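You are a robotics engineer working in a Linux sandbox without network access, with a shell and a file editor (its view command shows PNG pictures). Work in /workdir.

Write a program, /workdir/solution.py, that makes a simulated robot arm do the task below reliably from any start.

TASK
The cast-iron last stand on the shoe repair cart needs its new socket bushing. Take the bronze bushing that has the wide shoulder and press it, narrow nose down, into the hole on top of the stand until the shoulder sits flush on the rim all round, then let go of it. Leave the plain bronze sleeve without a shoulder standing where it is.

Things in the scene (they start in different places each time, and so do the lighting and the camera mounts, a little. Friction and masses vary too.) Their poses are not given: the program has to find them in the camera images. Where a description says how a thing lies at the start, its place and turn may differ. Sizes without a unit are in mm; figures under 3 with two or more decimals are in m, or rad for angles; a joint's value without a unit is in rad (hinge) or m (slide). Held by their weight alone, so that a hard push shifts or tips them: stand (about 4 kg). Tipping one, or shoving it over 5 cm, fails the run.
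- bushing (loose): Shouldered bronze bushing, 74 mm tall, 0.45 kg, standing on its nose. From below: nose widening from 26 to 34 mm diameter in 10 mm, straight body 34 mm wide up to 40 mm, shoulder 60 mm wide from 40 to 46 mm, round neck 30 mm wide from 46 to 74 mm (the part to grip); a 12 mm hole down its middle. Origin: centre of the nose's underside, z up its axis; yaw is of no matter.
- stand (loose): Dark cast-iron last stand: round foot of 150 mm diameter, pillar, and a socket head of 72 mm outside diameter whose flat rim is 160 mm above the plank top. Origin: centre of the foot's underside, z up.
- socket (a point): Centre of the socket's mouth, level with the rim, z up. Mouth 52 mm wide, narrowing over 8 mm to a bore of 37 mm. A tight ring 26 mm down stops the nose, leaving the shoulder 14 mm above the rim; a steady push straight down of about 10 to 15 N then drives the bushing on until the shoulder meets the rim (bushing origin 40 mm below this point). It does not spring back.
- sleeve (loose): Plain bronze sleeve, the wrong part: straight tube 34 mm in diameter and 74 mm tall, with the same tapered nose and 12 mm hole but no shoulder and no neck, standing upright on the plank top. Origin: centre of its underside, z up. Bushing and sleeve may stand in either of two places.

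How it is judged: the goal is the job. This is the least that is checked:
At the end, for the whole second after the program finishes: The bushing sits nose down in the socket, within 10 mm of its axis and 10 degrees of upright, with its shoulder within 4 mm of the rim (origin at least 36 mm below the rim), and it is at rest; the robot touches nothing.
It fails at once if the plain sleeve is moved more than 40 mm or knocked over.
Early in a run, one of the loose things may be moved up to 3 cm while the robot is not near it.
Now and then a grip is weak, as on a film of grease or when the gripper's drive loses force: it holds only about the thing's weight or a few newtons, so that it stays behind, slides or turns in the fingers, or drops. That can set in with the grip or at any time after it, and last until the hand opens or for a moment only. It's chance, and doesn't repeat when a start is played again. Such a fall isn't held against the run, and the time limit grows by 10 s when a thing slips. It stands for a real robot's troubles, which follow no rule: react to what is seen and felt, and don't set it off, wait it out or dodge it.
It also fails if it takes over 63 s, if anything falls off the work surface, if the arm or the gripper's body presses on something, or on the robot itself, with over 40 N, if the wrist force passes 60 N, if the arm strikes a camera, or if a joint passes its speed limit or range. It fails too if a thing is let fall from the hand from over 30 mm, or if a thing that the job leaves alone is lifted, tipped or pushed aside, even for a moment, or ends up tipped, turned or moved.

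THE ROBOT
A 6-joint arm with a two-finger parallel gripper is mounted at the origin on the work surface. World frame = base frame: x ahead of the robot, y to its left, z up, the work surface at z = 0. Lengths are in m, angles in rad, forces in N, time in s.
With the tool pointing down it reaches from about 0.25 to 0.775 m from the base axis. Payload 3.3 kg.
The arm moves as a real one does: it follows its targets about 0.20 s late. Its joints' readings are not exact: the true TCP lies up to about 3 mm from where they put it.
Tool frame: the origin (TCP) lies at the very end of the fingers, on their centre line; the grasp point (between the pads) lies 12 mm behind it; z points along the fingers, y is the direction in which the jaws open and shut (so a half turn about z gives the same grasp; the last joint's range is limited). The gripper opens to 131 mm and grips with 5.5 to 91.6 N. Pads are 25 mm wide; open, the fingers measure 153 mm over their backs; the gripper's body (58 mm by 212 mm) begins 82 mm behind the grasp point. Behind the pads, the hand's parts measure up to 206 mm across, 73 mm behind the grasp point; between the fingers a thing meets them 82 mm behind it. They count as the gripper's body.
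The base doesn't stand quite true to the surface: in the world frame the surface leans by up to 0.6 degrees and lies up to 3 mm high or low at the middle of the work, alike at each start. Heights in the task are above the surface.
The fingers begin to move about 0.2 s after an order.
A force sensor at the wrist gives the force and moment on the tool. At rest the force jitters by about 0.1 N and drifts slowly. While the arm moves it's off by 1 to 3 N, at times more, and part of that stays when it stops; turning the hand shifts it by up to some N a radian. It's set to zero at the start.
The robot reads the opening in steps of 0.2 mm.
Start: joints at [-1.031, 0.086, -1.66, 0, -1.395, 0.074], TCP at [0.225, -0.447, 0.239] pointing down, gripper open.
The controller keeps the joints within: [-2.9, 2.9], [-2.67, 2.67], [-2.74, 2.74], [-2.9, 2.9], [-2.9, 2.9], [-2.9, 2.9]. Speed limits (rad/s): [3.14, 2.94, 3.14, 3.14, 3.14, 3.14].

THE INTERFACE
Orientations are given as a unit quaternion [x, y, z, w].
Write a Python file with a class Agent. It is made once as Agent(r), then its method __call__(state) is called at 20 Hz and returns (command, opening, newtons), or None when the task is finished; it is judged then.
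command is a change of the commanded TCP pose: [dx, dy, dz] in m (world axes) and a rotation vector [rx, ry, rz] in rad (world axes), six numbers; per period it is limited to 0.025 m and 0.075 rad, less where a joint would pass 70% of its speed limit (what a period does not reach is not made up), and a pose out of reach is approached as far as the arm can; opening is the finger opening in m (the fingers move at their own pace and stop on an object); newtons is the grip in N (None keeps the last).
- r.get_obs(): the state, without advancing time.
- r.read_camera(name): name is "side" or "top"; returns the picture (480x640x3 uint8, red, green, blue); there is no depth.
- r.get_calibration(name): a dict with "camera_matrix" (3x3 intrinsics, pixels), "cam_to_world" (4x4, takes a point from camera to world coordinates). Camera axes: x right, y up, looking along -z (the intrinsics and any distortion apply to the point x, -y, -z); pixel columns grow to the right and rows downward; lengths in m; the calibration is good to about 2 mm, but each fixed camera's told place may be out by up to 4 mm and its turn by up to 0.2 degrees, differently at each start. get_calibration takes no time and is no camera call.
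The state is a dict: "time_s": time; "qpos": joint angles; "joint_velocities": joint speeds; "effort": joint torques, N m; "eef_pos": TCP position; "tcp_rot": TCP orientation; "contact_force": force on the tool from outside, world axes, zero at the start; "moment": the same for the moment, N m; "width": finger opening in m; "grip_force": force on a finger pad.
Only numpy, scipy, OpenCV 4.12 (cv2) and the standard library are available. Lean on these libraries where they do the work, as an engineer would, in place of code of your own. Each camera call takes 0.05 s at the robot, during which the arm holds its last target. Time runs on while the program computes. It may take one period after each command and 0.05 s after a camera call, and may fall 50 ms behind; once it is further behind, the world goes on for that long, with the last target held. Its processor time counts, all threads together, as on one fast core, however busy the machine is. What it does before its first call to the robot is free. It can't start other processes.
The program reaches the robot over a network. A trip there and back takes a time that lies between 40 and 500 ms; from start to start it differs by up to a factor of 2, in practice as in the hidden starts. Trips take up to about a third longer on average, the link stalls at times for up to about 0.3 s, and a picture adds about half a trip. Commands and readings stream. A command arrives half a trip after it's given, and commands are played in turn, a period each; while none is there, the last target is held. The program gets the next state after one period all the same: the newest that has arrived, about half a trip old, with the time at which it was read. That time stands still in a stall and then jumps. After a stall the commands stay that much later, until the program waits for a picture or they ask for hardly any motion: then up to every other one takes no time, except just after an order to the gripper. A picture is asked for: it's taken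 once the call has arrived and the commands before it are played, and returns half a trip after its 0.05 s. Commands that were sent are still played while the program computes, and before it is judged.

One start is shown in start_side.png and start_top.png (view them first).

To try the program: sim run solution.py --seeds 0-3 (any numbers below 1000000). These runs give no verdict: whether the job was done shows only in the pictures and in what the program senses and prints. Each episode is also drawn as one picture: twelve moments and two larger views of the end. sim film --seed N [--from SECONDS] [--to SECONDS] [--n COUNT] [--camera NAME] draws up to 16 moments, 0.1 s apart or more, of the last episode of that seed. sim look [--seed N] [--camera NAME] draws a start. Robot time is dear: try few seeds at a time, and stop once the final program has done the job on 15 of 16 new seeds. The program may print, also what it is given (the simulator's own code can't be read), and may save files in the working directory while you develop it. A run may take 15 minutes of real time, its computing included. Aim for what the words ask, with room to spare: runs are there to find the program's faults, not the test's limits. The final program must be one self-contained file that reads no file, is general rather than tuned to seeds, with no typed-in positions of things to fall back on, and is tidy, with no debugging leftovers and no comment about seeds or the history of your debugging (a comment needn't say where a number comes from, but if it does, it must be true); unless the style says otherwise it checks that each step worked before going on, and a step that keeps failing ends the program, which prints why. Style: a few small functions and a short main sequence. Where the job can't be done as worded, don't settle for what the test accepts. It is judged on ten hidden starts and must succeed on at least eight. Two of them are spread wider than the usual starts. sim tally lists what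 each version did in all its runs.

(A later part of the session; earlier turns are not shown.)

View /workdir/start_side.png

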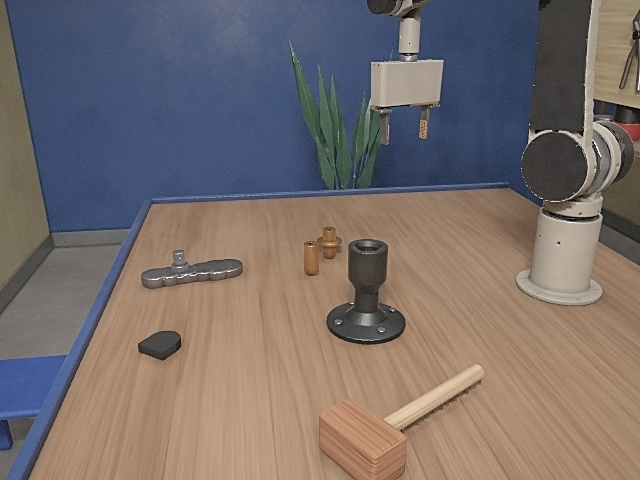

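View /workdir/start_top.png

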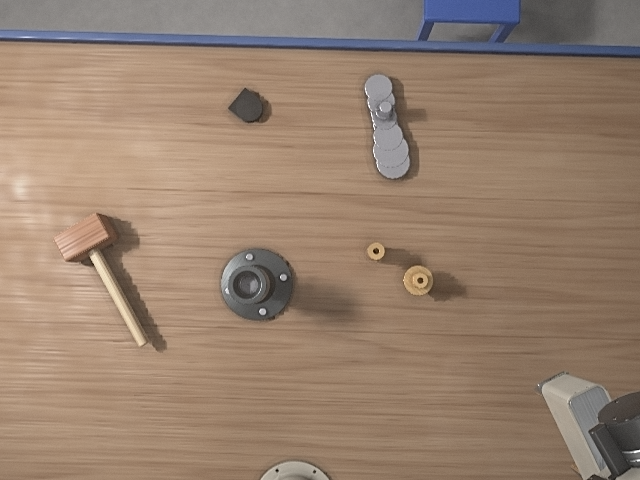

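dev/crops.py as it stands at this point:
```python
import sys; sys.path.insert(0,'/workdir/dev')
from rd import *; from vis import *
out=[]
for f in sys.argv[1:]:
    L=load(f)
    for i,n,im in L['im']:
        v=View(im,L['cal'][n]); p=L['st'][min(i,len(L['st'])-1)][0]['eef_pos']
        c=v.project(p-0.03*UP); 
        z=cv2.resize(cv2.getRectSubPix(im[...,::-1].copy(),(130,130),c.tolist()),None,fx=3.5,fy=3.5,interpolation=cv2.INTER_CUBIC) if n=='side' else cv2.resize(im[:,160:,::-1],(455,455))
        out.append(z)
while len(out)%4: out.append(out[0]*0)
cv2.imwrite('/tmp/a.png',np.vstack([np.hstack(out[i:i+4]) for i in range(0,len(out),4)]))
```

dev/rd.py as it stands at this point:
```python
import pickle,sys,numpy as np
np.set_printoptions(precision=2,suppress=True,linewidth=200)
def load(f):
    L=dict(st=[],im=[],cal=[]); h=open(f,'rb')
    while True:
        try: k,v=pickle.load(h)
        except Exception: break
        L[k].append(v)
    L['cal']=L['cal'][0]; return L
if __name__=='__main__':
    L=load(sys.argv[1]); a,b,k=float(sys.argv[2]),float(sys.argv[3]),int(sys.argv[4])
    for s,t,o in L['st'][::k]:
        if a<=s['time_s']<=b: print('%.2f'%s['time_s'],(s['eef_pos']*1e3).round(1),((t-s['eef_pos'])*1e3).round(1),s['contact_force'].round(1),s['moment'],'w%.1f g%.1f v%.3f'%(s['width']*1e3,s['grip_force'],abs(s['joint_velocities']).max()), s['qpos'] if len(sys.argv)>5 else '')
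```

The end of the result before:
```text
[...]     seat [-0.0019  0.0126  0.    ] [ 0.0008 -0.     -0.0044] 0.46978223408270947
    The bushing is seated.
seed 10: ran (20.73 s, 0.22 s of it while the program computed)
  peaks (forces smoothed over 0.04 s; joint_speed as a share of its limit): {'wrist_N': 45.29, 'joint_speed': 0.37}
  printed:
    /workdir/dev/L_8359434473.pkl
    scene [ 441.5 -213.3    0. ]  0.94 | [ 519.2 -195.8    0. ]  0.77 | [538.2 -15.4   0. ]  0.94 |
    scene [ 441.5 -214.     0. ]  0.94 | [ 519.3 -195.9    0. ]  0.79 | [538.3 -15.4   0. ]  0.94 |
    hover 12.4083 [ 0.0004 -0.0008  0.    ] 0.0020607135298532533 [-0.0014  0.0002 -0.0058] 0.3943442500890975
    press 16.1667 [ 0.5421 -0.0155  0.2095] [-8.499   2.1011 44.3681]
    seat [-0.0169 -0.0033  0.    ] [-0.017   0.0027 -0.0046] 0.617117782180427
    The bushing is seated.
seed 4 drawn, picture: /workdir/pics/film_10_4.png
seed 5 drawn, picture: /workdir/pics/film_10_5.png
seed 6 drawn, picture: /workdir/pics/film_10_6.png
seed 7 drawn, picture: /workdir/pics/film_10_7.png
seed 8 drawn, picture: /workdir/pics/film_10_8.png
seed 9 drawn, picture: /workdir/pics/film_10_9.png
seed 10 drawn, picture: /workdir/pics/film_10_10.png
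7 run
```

```bash
cd /workdir; python3 dev/crops.py dev/L_8342271921.pkl dev/L_8359434473.pkl dev/L_8358816923.pkl dev/L_8342300856.pkl; python3 dev/rd.py dev/L_8357648675.pkl 3 21 3; python3 dev/rd.py dev/L_8359434473.pkl 14.5 18 2
```

View /tmp/a.png

```bash
cd /workdir; sim film --seed 10 --from 0 --to 11 --n 12 --camera top; sim film --seed 7 --from 0 --to 11 --n 12 --camera top
```

```text
3.10 [ 428.7 -347.7  131.5] [ 5.6  7.5 -0.5] [-0.4  0.6 -0.1] [ 0.   -0.    0.02] w64.0 g0.0 v0.001 
3.23 [ 428.8 -347.6  131.5] [20.4 26.4 -0.5] [-0.5  0.6 -0. ] [-0.    0.    0.01] w64.0 g0.0 v0.009 
3.39 [ 430.4 -345.5  131.4] [41.2 53.  -2. ] [-0.5 -0.1  0.1] [-0.04  0.03  0.01] w64.0 g0.0 v0.075 
3.55 [ 438.3 -335.5  131.4] [ 53.4  68.6 -10.5] [-1.3  0.3 -0.4] [-0.06  0.07  0.01] w64.0 g0.0 v0.244 
3.70 [ 455.2 -314.3  131.2] [ 46.7  60.4 -28.1] [-0.3 -0.6  0.9] [-0.03  0.02  0.01] w64.0 g0.0 v0.394 
3.85 [ 476.8 -287.5  128.3] [ 27.6  36.8 -39.5] [ 1.6 -0.2 -0.3] [ 0.04 -0.03  0.01] w64.0 g0.0 v0.395 
4.00 [ 494.7 -265.6  117.9] [  9.9  15.2 -33.5] [-0.4  1.8  0.2] [ 0.09 -0.03  0.01] w64.0 g0.0 v0.245 
4.15 [ 504.5 -255.5  102.5] [  0.1   5.1 -18.5] [ 0.1  0.7 -0.1] [ 0.04 -0.06  0.01] w64.0 g0.0 v0.184 
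4.30 [ 504.2 -251.8   89.3] [ 0.4  1.4 -5.3] [-0.3  0.7 -0.8] [0.03 0.   0.  ] w64.0 g0.0 v0.090 
4.43 [ 504.4 -251.4   85.8] [ 0.2  1.  -1.8] [-0.3  0.4 -0.1] [0.01 0.   0.01] w64.0 g0.0 v0.030 
4.58 [ 504.9 -251.3   85.3] [-0.3  0.8 -1.3] [-0.3  0.6  0.2] [ 0.01 -0.01  0.01] w64.0 g0.0 v0.007 
4.75 [ 504.8 -251.    84.9] [-0.2  0.6 -2.5] [-0.3  0.7 -0.1] [0.01 0.   0.01] w64.0 g0.0 v0.004 
4.89 [ 504.7 -250.9   84.7] [-0.1  0.4 -4.7] [-0.3  0.6  0.1] [0.   0.   0.02] w64.0 g0.0 v0.002 
5.05 [ 504.8 -250.8   84.2] [-0.2  0.3 -6.6] [-0.6  0.6  0.3] [ 0.01 -0.01  0.01] w64.0 g0.0 v0.016 
5.20 [ 504.7 -250.7   82.3] [-0.1  0.3 -6.8] [-0.4  0.6  0.2] [ 0.   -0.    0.01] w64.0 g0.0 v0.028 
5.33 [ 504.6 -250.7   80.1] [-0.   0.2 -7. ] [-0.7  0.5 -0.1] [ 0.   -0.    0.01] w64.0 g0.0 v0.032 
5.48 [ 504.6 -250.7   77.8] [-0.   0.3 -7. ] [-0.5  0.4  0.2] [ 0.01 -0.01  0.01] w64.0 g0.0 v0.029 
5.65 [ 504.7 -250.7   75.5] [-0.1  0.3 -7. ] [-0.6  0.5 -0.1] [ 0.01 -0.    0.01] w64.0 g0.0 v0.028 
5.80 [ 504.6 -250.7   73.1] [-0.   0.2 -6.8] [-0.2  1.1 -0. ] [ 0.01 -0.    0.01] w64.0 g0.0 v0.029 
5.95 [ 504.6 -250.7   70.7] [-0.1  0.2 -6.9] [-0.2  0.6  0.1] [ 0.01 -0.01  0.01] w64.0 g0.0 v0.029 
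6.10 [ 504.6 -250.7   68.5] [-0.1  0.3 -6.9] [-0.6  0.4  0.3] [ 0.01 -0.01  0.01] w64.0 g0.0 v0.031 
6.25 [ 504.7 -250.7   66.2] [-0.1  0.3 -6.9] [-0.5  0.5  0.1] [ 0.01 -0.    0.01] w64.0 g0.0 v0.031 
6.40 [ 504.6 -250.7   63.8] [-0.1  0.3 -6.9] [-0.3  0.6 -0.2] [ 0.   -0.    0.01] w64.0 g0.0 v0.028 
6.55 [ 504.6 -250.7   61.5] [-0.1  0.2 -6.9] [-0.2  0.4 -0.1] [0.   0.   0.01] w64.0 g0.0 v0.032 
6.69 [ 504.7 -250.7   59.4] [-0.1  0.3 -7. ] [-0.3  0.7 -0.3] [ 0.   -0.    0.01] w64.0 g0.0 v0.030 
6.85 [ 504.6 -250.7   56.9] [-0.1  0.3 -5.9] [-0.7  0.5  0.1] [ 0.   -0.01  0.01] w64.0 g0.0 v0.029 
6.99 [ 504.6 -250.7   54.7] [-0.   0.3 -3.7] [-0.   0.7  0.1] [ 0.   -0.    0.01] w64.0 g0.0 v0.030 
7.15 [ 504.6 -250.7   52.5] [-0.   0.3 -1.5] [-0.4  0.7  0.2] [ 0.   -0.01  0.02] w64.0 g0.0 v0.023 
7.30 [ 504.6 -250.7   51.5] [ 0.   0.2 -0.5] [-0.2  0.6 -0.2] [ 0.01 -0.01  0.02] w64.0 g0.0 v0.008 
7.45 [ 504.7 -250.7   51.5] [-0.1  0.3 -0.5] [-0.4  0.6 -0. ] [ 0.   -0.    0.01] w64.0 g0.0 v0.002 
7.60 [ 504.7 -250.7   51.5] [-0.1  0.3 -0.5] [-0.4  0.5  0.1] [ 0.   -0.01  0.01] w62.3 g0.0 v0.003 
7.75 [ 504.7 -250.7   51.5] [-0.1  0.3 -0.5] [-0.3  0.5  0. ] [ 0.01 -0.    0.01] w32.9 g0.0 v0.001 
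7.90 [ 504.7 -250.8   51.5] [-0.1  0.3  0.1] [-0.6  0.5  1.4] [-0.01  0.09  0.01] w29.2 g60.0 v0.001 
8.05 [ 504.7 -250.7   51.5] [-0.1  0.3  3. ] [-0.6  0.5  1.6] [-0.01  0.09  0.01] w29.2 g60.0 v0.002 
8.20 [ 504.7 -250.7   51.5] [-0.1  0.3  7.9] [-0.6  0.5  1.6] [-0.01  0.09  0.01] w29.2 g60.0 v0.002 
8.35 [ 504.7 -250.8   51.5] [-0.2  0.3 10.9] [-0.6  0.5  1.4] [-0.01  0.09  0.01] w29.2 g60.0 v0.001 
8.50 [ 502.9 -250.    52. ] [ 1.6 -0.5 11. ] [-0.9  0.8 -4.7] [-0.    0.01  0.01] w29.2 g60.0 v0.090 
8.64 [ 501.9 -249.6   56.4] [ 2.7 -0.9  6.6] [-0.8  0.8 -3.8] [0.01 0.03 0.01] w29.2 g60.0 v0.051 
8.80 [ 504.1 -250.4   61.7] [0.5 0.  1.3] [-0.3  1.  -3.6] [-0.01 -0.02  0.01] w29.2 g60.0 v0.021 
8.95 [ 504.4 -250.6   62.9] [0.2 0.1 0.1] [-0.3  0.8 -4.1] [ 0.   -0.01  0.01] w29.2 g60.0 v0.007 
9.09 [ 504.4 -250.6   63. ] [0.2 0.1 0.4] [-0.4  0.7 -3.8] [ 0.   -0.    0.01] w29.2 g60.0 v0.002 
9.24 [ 504.5 -250.7   63.3] [0.  0.2 5.1] [-0.4  0.8 -4. ] [0.   0.   0.01] w29.2 g60.0 v0.002 
9.39 [ 504.6 -250.6   63.4] [-0.   0.2 24. ] [-0.3  0.7 -4. ] [-0.   -0.    0.01] w29.2 g60.0 v0.005 
9.55 [ 504.4 -250.6   64.8] [ 0.2  0.1 58.3] [-0.9  1.  -4.6] [-0.01  0.    0.02] w29.2 g60.0 v0.053 
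9.70 [ 503.9 -250.4   73.1] [ 0.5  0.7 92.2] [-1.   0.2 -5.3] [ 0.01 -0.01  0.01] w29.2 g60.0 v0.209 
9.85 [ 504.1 -250.4   96.6] [ -1.    7.1 106.4] [ 0.1  0.7 -5.3] [-0.    0.    0.01] w29.2 g60.0 v0.407 
10.00 [ 504.7 -250.7  133.4] [-6.  28.8 92. ] [-0.2 -0.4 -4.8] [-0.04  0.01  0.02] w29.2 g60.0 v0.528 
10.15 [ 505.  -248.9  174.3] [-13.8  63.6  57.9] [-0.4  0.3 -3.2] [-0.08 -0.02  0.01] w29.2 g60.0 v0.504 
10.30 [ 503.5 -239.   208. ] [-21.   96.1  25. ] [ 0.3  0.4 -1.5] [-0.16 -0.02  0.01] w29.2 g60.0 v0.323 
10.44 [ 501.1 -216.6  228.6] [-27.4 116.9   4.4] [ 0.2 -0.5 -2.6] [-0.14 -0.07  0.01] w29.2 g60.0 v0.349 
10.60 [ 493.2 -177.4  236.2] [-28.4 121.   -3.2] [ 0.6  1.2 -3.3] [-0.04  0.02  0.01] w29.2 g60.0 v0.472 
10.75 [ 483.9 -134.9  237.5] [-28.  121.8  -4.5] [ 0.1  0.3 -4.3] [0.01 0.01 0.01] w29.2 g60.0 v0.539 
10.89 [475.  -93.9 237.8] [-27.9 124.1  -4.8] [-1.1  0.9 -4.3] [0.   0.02 0.01] w29.2 g60.0 v0.581 
11.02 [467.4 -57.7 237.8] [-29.1 130.8  -4.8] [ 0.1  1.1 -4.7] [0.   0.01 0.01] w29.2 g60.0 v0.610 
11.02 [467.4 -57.7 237.8] [-37.  169.3  -4.8] [ 0.1  1.1 -4.7] [0.   0.01 0.01] w29.2 g60.0 v0.610 
11.34 [450.7  22.7 238. ] [-25.4 113.5  -5. ] [-0.6  1.8 -3.9] [0.27 0.06 0.01] w29.2 g60.0 v0.218 
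11.49 [446.9  35.1 235.8] [-23.3 109.4  -2.8] [ 0.6 -2.1 -4.3] [-0.29 -0.05  0.01] w29.2 g60.0 v0.395 
11.65 [439.8  69.6 235. ] [-16.4  76.   -2. ] [ 0.3  0.3 -4.7] [-0.01 -0.01  0.  ] w29.2 g60.0 v0.582 
11.80 [432.3 105.9 235.2] [-8.8 39.7 -2.2] [-0.6  0.6 -3.1] [0.15 0.01 0.01] w29.2 g60.0 v0.492 
11.95 [425.6 130.3 235.2] [-2.1 15.3 -2.2] [-0.1  1.8 -3.9] [0.16 0.05 0.01] w29.2 g60.0 v0.260 
12.10 [422.7 140.7 234.4] [ 0.7  4.9 -1.4] [-0.6  1.6 -4.2] [0.08 0.05 0.01] w29.2 g60.0 v0.089 
12.23 [423.1 143.7 233.9] [ 0.3  2.  -0.9] [-0.3  0.8 -4. ] [0.04 0.   0.01] w29.2 g60.0 v0.026 
12.70 [423.5 145.2 233.5] [-0.1  0.5 -1.1] [-0.3  0.6 -3.9] [ 0.01 -0.01  0.01] w29.2 g60.0 v0.002 
12.84 [423.5 145.3 233.5] [ 0.1  0.3 -4.3] [-0.3  0.5 -3.9] [ 0.01 -0.    0.01] w29.2 g60.0 v0.002 
13.00 [423.6 145.3 233.4] [  0.4   0.1 -10.8] [-0.3  0.4 -4.1] [0.01 0.01 0.01] w29.2 g60.0 v0.007 
13.15 [424.6 145.7 233.1] [ -0.3  -0.4 -15.2] [-0.2  0.6 -3.8] [0.   0.02 0.01] w29.2 g60.0 v0.036 
13.30 [426.  146.4 230.2] [ -1.6  -1.1 -13.5] [ 0.3  1.4 -3.1] [ 0.01 -0.03  0.01] w29.2 g60.0 v0.079 
13.45 [424.6 145.9 222.6] [-0.2 -0.6 -6. ] [-0.7  0.5 -4.1] [0.01 0.01 0.01] w29.2 g60.0 v0.069 
13.58 [424.2 145.8 218.8] [ 0.1 -0.5 -2.1] [-0.3  0.6 -4.2] [0.01 0.   0.01] w29.2 g60.0 v0.037 
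13.75 [424.4 145.8 217.5] [ 0.  -0.5 -3.3] [-0.5  0.8 -3.9] [ 0.01 -0.    0.02] w29.2 g60.0 v0.006 
13.90 [424.3 145.9 217.4] [ 0.1 -0.5 -5.5] [-0.4  0.9 -3.9] [0.01 0.   0.02] w29.2 g60.0 v0.003 
14.05 [424.4 145.9 216.5] [-0.  -0.5 -7. ] [-0.7  0.9 -4. ] [ 0.   -0.    0.02] w29.2 g60.0 v0.026 
14.20 [424.2 145.8 214.1] [ 0.1 -0.5 -6.7] [-0.5  0.5 -3.8] [ 0.   -0.    0.02] w29.2 g60.0 v0.033 
14.34 [424.3 145.6 211.8] [ 0.1 -0.3 -6.8] [-0.3  0.7 -3.6] [ 0.01 -0.    0.01] w29.2 g60.0 v0.035 
14.50 [424.4 145.3 209.6] [ 0.  0. -7.] [-0.2  0.7 -4. ] [ 0.01 -0.01  0.01] w29.2 g60.0 v0.033 
14.65 [424.4 145.2 207.3] [-0.   0.1 -6.9] [-0.3  0.7 -4. ] [ 0.   -0.    0.01] w29.2 g60.0 v0.035 
14.75 [424.4 145.2 205.8] [-0.1  0.1 -7. ] [-0.3  0.7 -4.3] [ 0.   -0.01  0.01] w29.2 g60.0 v0.036 
14.95 [424.4 145.2 202.7] [-0.   0.2 -6.3] [-0.5  0.7 -3.9] [ 0.01 -0.    0.01] w29.2 g60.0 v0.034 
15.09 [424.4 145.2 200.9] [-0.   0.2 -6.9] [-0.2  0.7 -4. ] [0.01 0.   0.01] w29.2 g60.0 v0.031 
15.24 [424.4 145.2 198.7] [-0.1  0.1 -7. ] [-0.5  0.7 -4. ] [ 0.01 -0.01  0.01] w29.2 g60.0 v0.036 
15.39 [424.4 145.2 196.3] [-0.1  0.2 -7. ] [-0.6  0.9 -4.2] [ 0.01 -0.    0.02] w29.2 g60.0 v0.036 
15.55 [424.4 145.2 193.8] [-0.   0.2 -6.9] [-0.3  1.  -3.8] [ 0.01 -0.    0.01] w29.2 g60.0 v0.032 
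15.68 [424.5 145.2 191.9] [-0.1  0.1 -7. ] [-0.2  1.8 -3.4] [0.22 0.02 0.01] w29.2 g60.0 v0.037 
15.85 [424.5 145.3 189.3] [-0.2  0.  -6.9] [-0.3  1.8 -3.6] [0.46 0.05 0.  ] w29.2 g60.0 v0.032 
16.00 [424.5 145.3 187. ] [-0.1  0.1 -6.9] [-0.4  2.7 -3.9] [0.53 0.04 0.01] w29.2 g60.0 v0.032 
16.14 [424.5 145.3 184.9] [-0.1  0.1 -7. ] [-0.6  2.9 -3.7] [0.56 0.04 0.01] w29.2 g60.0 v0.033 
16.30 [424.7 145.4 183.4] [-0.4  0.1 -6.9] [-3.6  2.8  9.9] [0.56 0.9  0.  ] w29.2 g59.9 v0.010 
16.44 [424.9 145.5 182.2] [-0.7  0.  -6.5] [-4.3  2.7 12.3] [0.48 1.11 0.01] w29.2 g59.9 v0.032 
16.60 [424.9 145.5 179.9] [-0.9  0.1 -5.2] [-4.   2.7 11.9] [0.5  1.06 0.01] w29.2 g59.9 v0.026 
16.74 [424.9 145.4 178.7] [-1.1  0.2 -4.9] [-3.5  3.  11.3] [0.52 0.98 0.01] w29.2 g59.9 v0.017 
16.90 [424.9 145.4 177.7] [-1.1  0.3 -4.8] [-3.5  3.1 11.1] [0.55 0.92 0.01] w29.2 g59.9 v0.017 
17.05 [424.8 145.4 176.9] [-1.2  0.4 -4.8] [-3.1  3.2 11.3] [0.58 0.86 0.01] w29.2 g59.9 v0.014 
17.19 [424.8 145.4 176. ] [-1.3  0.5 -4.9] [-3.2  3.4 11.4] [0.59 0.83 0.01] w29.2 g59.9 v0.012 
17.35 [424.8 145.4 175.1] [-1.4  0.5 -4.8] [-2.8  3.6 11.2] [0.61 0.78 0.01] w29.2 g59.9 v0.013 
17.49 [424.8 145.4 174.3] [-1.4  0.6 -4.9] [-2.8  3.1 11.2] [0.63 0.76 0.01] w29.2 g59.9 v0.015 
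17.60 [424.8 145.4 173.7] [-1.5  0.7 -5.2] [-3.1  3.4 11.3] [0.63 0.75 0.01] w29.2 g59.9 v0.015 
17.79 [424.7 145.4 172.5] [-1.5  0.9 -4.9] [-2.7  3.7 11.3] [0.66 0.73 0.01] w29.2 g59.9 v0.013 
17.94 [424.8 145.4 171.8] [-1.6  0.9 -5.2] [-2.6  3.5 10.9] [0.67 0.68 0.02] w29.2 g59.9 v0.008 
18.09 [424.8 145.4 171.3] [-1.7  1.1 -5.5] [-2.6  3.7 11.3] [0.68 0.7  0.02] w29.2 g59.9 v0.012 
18.23 [424.7 145.4 170.5] [-1.7  1.2 -5.6] [-2.5  3.5 11.4] [0.69 0.69 0.03] w29.2 g59.9 v0.015 
18.39 [424.8 145.4 169.7] [-1.8  1.3 -5.7] [-2.9  3.9 16.8] [0.72 0.91 0.02] w29.2 g59.9 v0.005 
18.55 [425.  145.4 169.6] [-2.1  1.4 -6.5] [-4.5  3.5 22.4] [0.62 1.46 0.02] w29.2 g60.0 v0.004 
18.70 [425.  145.5 169.5] [-2.3  1.3 -6.7] [-6.   3.1 28.9] [0.52 1.96 0.03] w29.2 g60.0 v0.003 
18.84 [425.1 145.6 169.4] [-2.4  1.3 -6.7] [-7.9  2.6 35.8] [0.39 2.47 0.02] w29.2 g60.1 v0.005 
18.99 [425.2 145.6 169.4] [-2.4  1.3 -6.6] [-10.1   2.1  44.1] [0.28 3.02 0.03] w29.2 g60.1 v0.003 
19.15 [425.2 145.6 169.3] [-2.5  1.3 -6.6] [-11.5   1.7  48.4] [0.2  3.34 0.03] w29.2 g60.1 v0.003 
19.30 [425.2 145.6 169.4] [-2.5  1.3 -6.5] [-11.9   1.6  49.4] [0.19 3.42 0.04] w29.2 g60.1 v0.001 
19.45 [425.2 145.6 169.3] [-2.5  1.3 -5.4] [-11.8   1.5  49.4] [0.17 3.41 0.01] w29.2 g60.1 v0.001 
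19.60 [425.2 145.6 169.3] [-2.5  1.3 -2.8] [-11.8   1.6  49.3] [0.17 3.41 0.02] w29.2 g60.1 v0.001 
19.75 [425.2 145.6 169.3] [-2.5  1.3 -0.7] [-11.8   1.6  49.3] [0.17 3.41 0.01] w29.2 g60.1 v0.002 
19.90 [425.2 145.6 169.3] [-2.5  1.2 -0.1] [-11.7   1.6  49.3] [0.17 3.41 0.02] w29.2 g60.1 v0.003 
20.04 [425.2 145.6 169.4] [-2.5  1.3 -0. ] [-8.2  2.7 43.7] [0.4  2.59 0.02] w29.2 g60.1 v0.004 
20.20 [425.2 145.6 169.4] [-2.5  1.3 -0.1] [-3.6  3.6 31.1] [0.64 1.48 0.03] w29.2 g60.1 v0.002 
20.35 [425.1 145.6 169.4] [-2.4  1.3 -0.1] [-2.1  4.  27.6] [0.73 1.14 0.03] w29.2 g60.0 v0.002 
20.50 [424.9 145.4 169.1] [-2.2  1.4  0.2] [-0.8  0.4 -1.5] [-0.02  0.04  0.01] w38.6 g0.0 v0.006 
20.65 [424.4 145.3 169.1] [-1.7  1.5  0.3] [-0.3  0.6  0.2] [ 0.   -0.01  0.01] w62.1 g0.0 v0.022 
20.79 [423.6 145.9 169.1] [-0.8  1.   2.7] [-0.4  0.5 -0.2] [ 0.01 -0.01  0.01] w63.8 g0.0 v0.013 
20.95 [423.  146.4 169.1] [-0.2  0.4 15. ] [-0.4  0.7  0.1] [ 0.02 -0.01  0.01] w64.0 g0.0 v0.006 
14.50 [539.8 -15.6 220.6] [-0.2 -0.  -7. ] [ 0.2  0.2 -4.4] [-0.    0.   -0.01] w29.2 g59.9 v0.031 
14.61 [539.7 -15.6 218.7] [-0.  -0.  -6.7] [ 0.3  0.3 -4.5] [-0.    0.   -0.02] w29.2 g59.9 v0.030 
14.72 [539.7 -15.6 217. ] [-0.  -0.  -6.6] [ 0.2  0.4 -4.5] [-0.01  0.   -0.01] w29.2 g59.9 v0.028 
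14.80 [539.6 -15.6 216. ] [ 0.  -0.1 -7. ] [ 0.1  0.4 -4.7] [-0.    0.   -0.01] w29.2 g59.9 v0.019 
14.92 [539.7 -15.5 214.9] [-0.1 -0.1 -7. ] [ 0.1  0.4 -4.5] [-0.01 -0.   -0.02] w29.2 g59.9 v0.028 
15.02 [539.8 -15.6 213.7] [-0.1 -0.  -7. ] [ 0.2  0.3 -4.4] [-0.01 -0.   -0.01] w29.2 g59.9 v0.030 
15.10 [539.8 -15.6 212.3] [-0.1 -0.  -7. ] [ 0.7  0.3 -4.4] [-0.01 -0.   -0.02] w29.2 g59.9 v0.034 
15.21 [539.7 -15.6 210.6] [-0.  -0.  -6.9] [ 0.1  0.5 -4.3] [-0.01  0.   -0.01] w29.2 g59.9 v0.029 
15.31 [539.7 -15.6 209.9] [-0.1 -0.  -7. ] [-1.6  1.3  6.7] [ 0.19  0.38 -0.02] w29.2 g59.9 v0.007 
15.38 [540.2 -15.6 209.8] [-0.6 -0.  -7. ] [-2.   0.9  9.3] [ 0.06  0.51 -0.02] w29.2 g59.9 v0.023 
15.51 [540.8 -15.5 209.7] [-1.3 -0.1 -7. ] [-3.9  1.6 21.2] [ 0.16  0.98 -0.03] w29.2 g59.9 v0.020 
15.61 [541.3 -15.5 209.6] [-1.8 -0.1 -6.9] [-5.4  1.7 31.1] [ 0.23  1.32 -0.04] w29.2 g59.9 v0.018 
15.70 [541.7 -15.5 209.5] [-2.2 -0.1 -6.8] [-6.9  1.7 37.6] [ 0.21  1.59 -0.04] w29.2 g59.9 v0.018 
15.81 [542.1 -15.5 209.5] [-2.5 -0.1 -6.8] [-7.5  1.9 40.7] [ 0.24  1.8  -0.05] w29.2 g59.9 v0.002 
15.92 [542.1 -15.5 209.5] [-2.5 -0.1 -6.8] [-8.1  2.3 43.2] [ 0.32  1.93 -0.05] w29.2 g59.9 v0.003 
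16.02 [542.1 -15.5 209.5] [-2.6 -0.1 -6.8] [-8.3  2.4 43.9] [ 0.34  1.99 -0.04] w29.2 g59.9 v0.001 
16.11 [542.1 -15.5 209.5] [-2.6 -0.1 -6.8] [-8.3  2.3 44. ] [ 0.36  2.01 -0.05] w29.2 g59.9 v0.001 
16.21 [542.1 -15.5 209.5] [-2.6 -0.1 -6.7] [-8.4  2.4 44.2] [ 0.36  2.01 -0.05] w29.2 g59.9 v0.002 
16.30 [542.1 -15.5 209.5] [-2.6 -0.1 -6.1] [-8.3  2.5 44.3] [ 0.35  2.01 -0.05] w29.2 g59.9 v0.001 
16.38 [542.1 -15.5 209.5] [-2.5 -0.1 -4.8] [-8.4  2.4 44.3] [ 0.36  2.01 -0.05] w29.2 g59.9 v0.001 
16.50 [542.1 -15.5 209.5] [-2.6 -0.1 -2.9] [-8.3  2.4 44.3] [ 0.35  2.02 -0.05] w29.2 g59.9 v0.002 
16.60 [542.1 -15.5 209.5] [-2.6 -0.1 -1.2] [-8.3  2.5 44.3] [ 0.35  2.01 -0.05] w29.2 g59.9 v0.002 
16.72 [542.1 -15.5 209.5] [-2.6 -0.1 -0.3] [-8.5  2.4 44.3] [ 0.35  2.01 -0.04] w29.2 g59.9 v0.002 
16.82 [542.1 -15.5 209.5] [-2.6 -0.1 -0.1] [-8.4  2.5 44.2] [ 0.36  2.01 -0.04] w29.2 g59.9 v0.001 
16.91 [542.1 -15.5 209.5] [-2.6 -0.1 -0. ] [-8.4  2.4 44.3] [ 0.36  2.01 -0.04] w29.2 g59.9 v0.002 
17.02 [542.  -15.5 209.6] [-2.5 -0.1 -0.1] [-5.7  1.3 36.1] [ 0.07  1.34 -0.04] w29.2 g59.9 v0.005 
17.11 [541.9 -15.6 209.7] [-2.4 -0.  -0.1] [-3.1  0.1 28.6] [-0.21  0.68 -0.03] w29.2 g60.0 v0.006 
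17.20 [541.9 -15.6 209.7] [-2.4 -0.  -0.1] [-1.6 -0.6 24.1] [-0.37  0.27 -0.02] w29.2 g60.0 v0.002 
17.32 [541.8 -15.5 209.6] [-2.3 -0.1 -0.1] [-0.8 -0.9 22.1] [-0.46  0.06 -0.02] w29.2 g60.0 v0.001 
17.38 [541.8 -15.5 209.6] [-2.2 -0.1 -0.1] [1.  0.4 6.3] [ 0.04 -0.04 -0.01] w29.9 g1.3 v0.028 
17.50 [541.3 -15.5 209.3] [-1.8 -0.1  0.2] [ 0.1  0.4 -1.4] [ 0.03  0.07 -0.01] w50.8 g0.2 v0.033 
17.61 [540.4 -15.5 209.4] [-0.9 -0.1  0.5] [-0.6  0.5 -0.9] [ 0.05  0.11 -0.01] w62.6 g0.3 v0.017 
17.72 [539.9 -15.5 209.4] [-0.4 -0.1  2.6] [-0.5  0.6 -0.8] [ 0.06  0.1  -0.  ] w63.8 g0.3 v0.010 
17.80 [539.7 -15.6 209.4] [-0.2 -0.   9.2] [-0.2  0.6 -0.7] [ 0.07  0.09 -0.01] w64.0 g0.3 v0.007 
17.92 [539.5 -15.6 209.4] [ 0.  -0.  22.2] [-0.1  0.5 -0.9] [ 0.07  0.09 -0.01] w64.0 g0.3 v0.009
```

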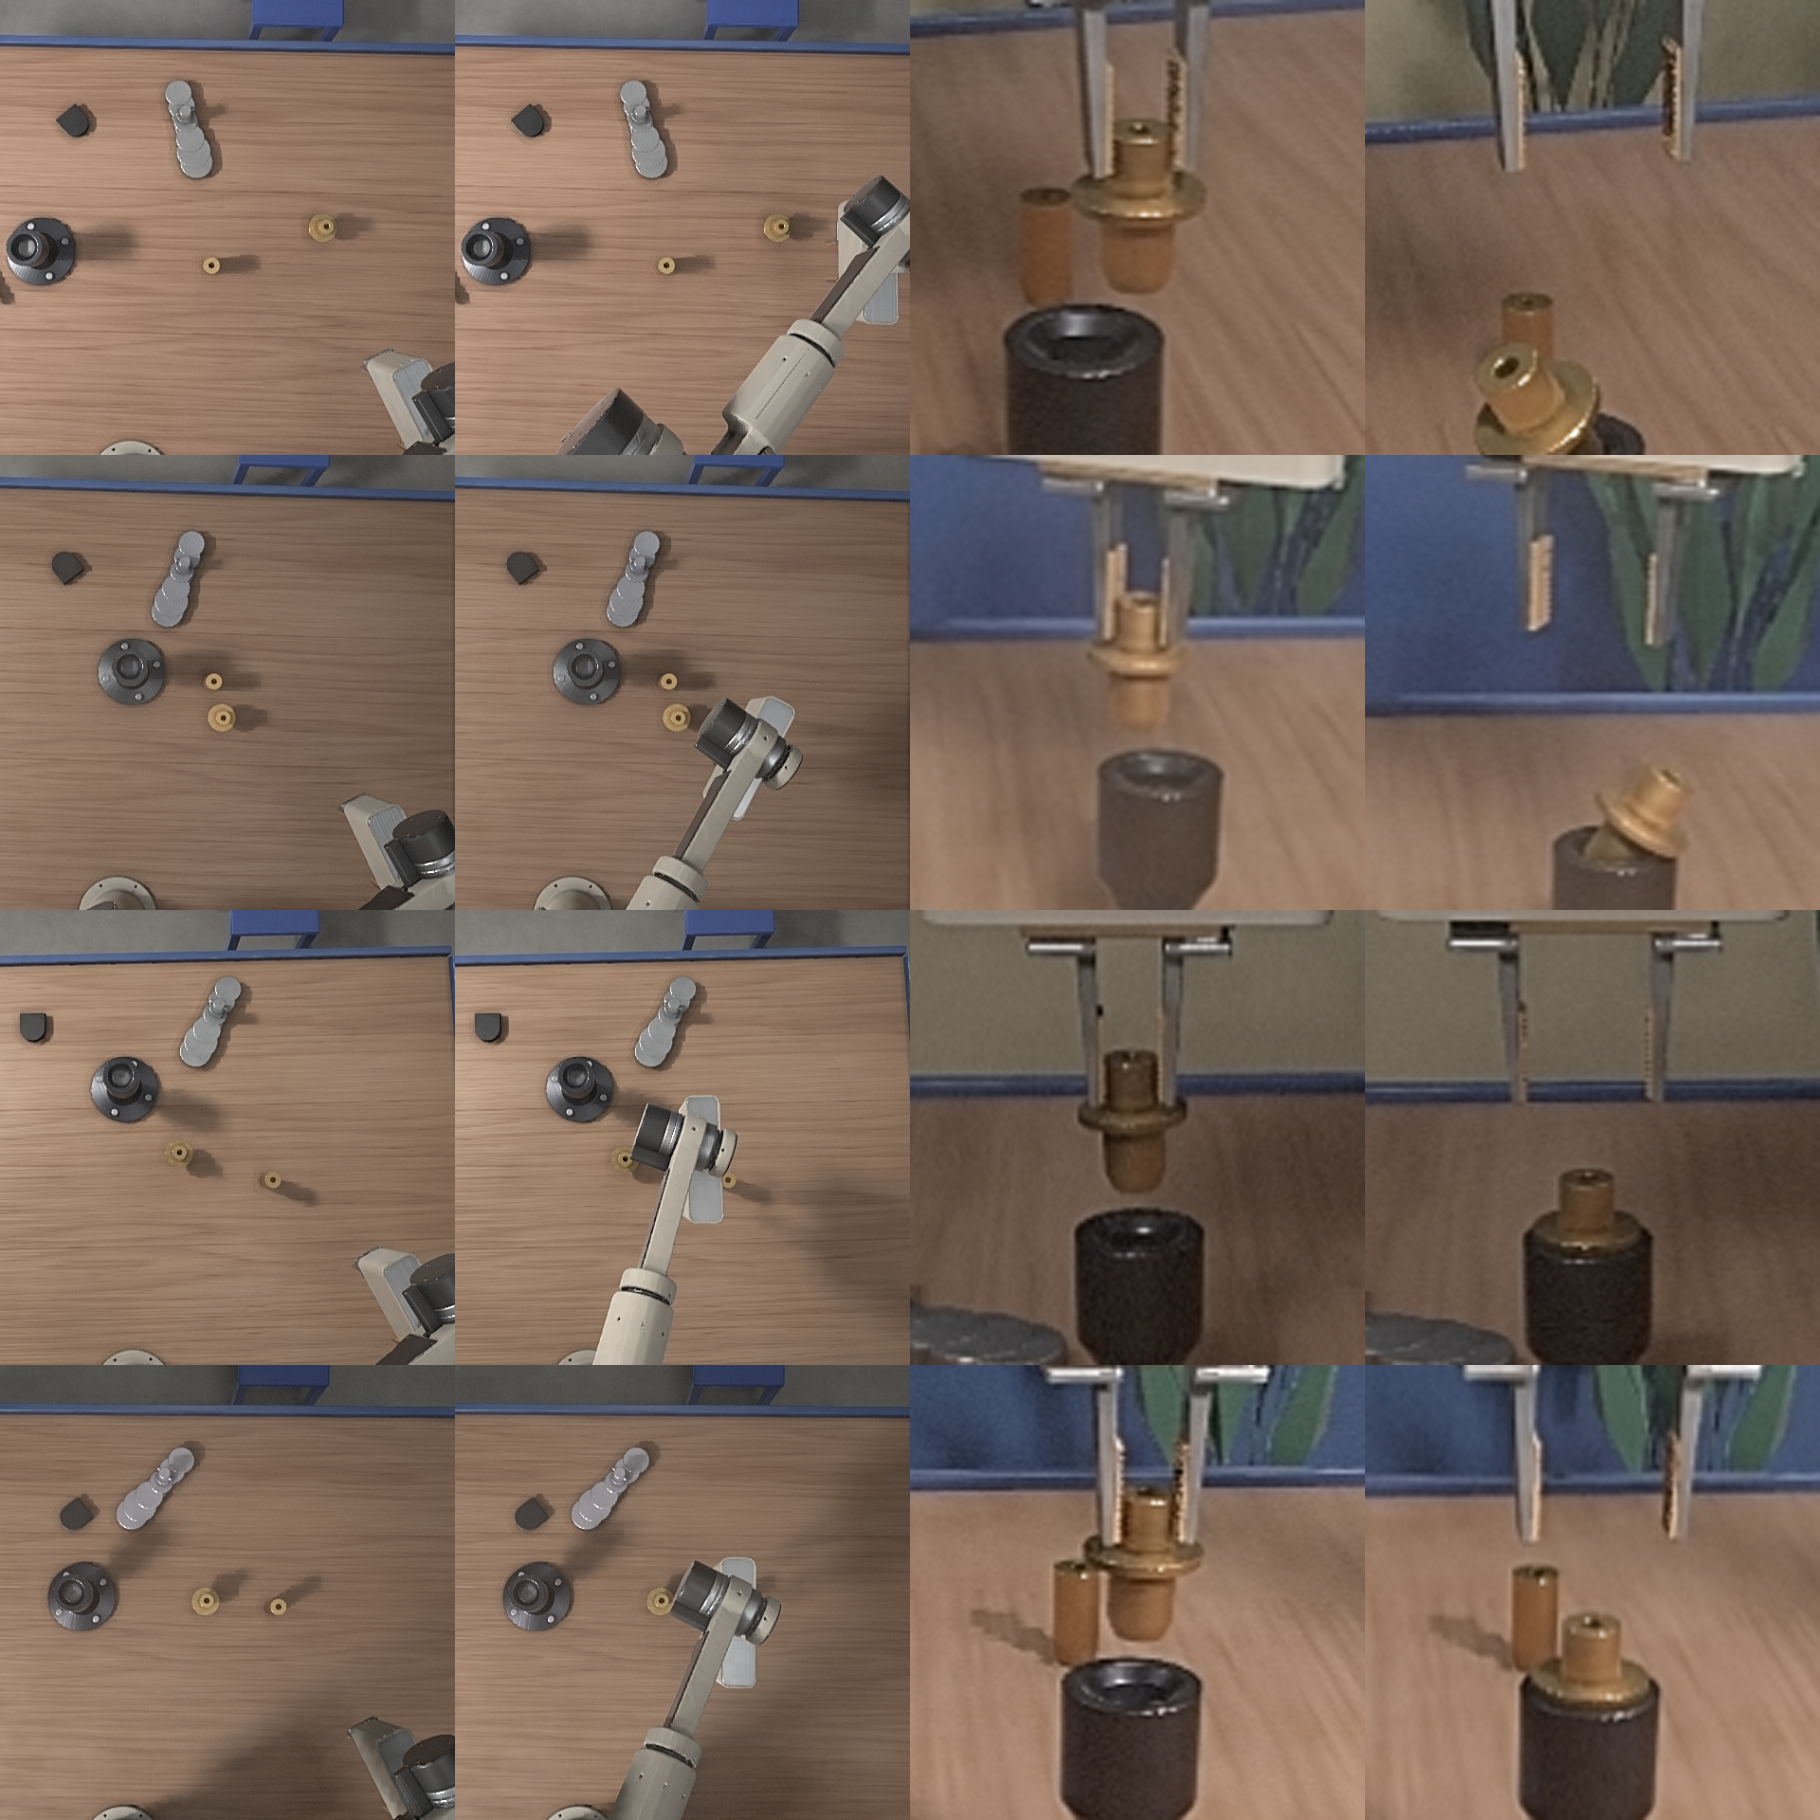

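```text
picture: /workdir/pics/part_0_10.png
picture: /workdir/pics/part_1_7.png
```

View /workdir/pics/part_0_10.png

View /workdir/pics/part_1_7.png

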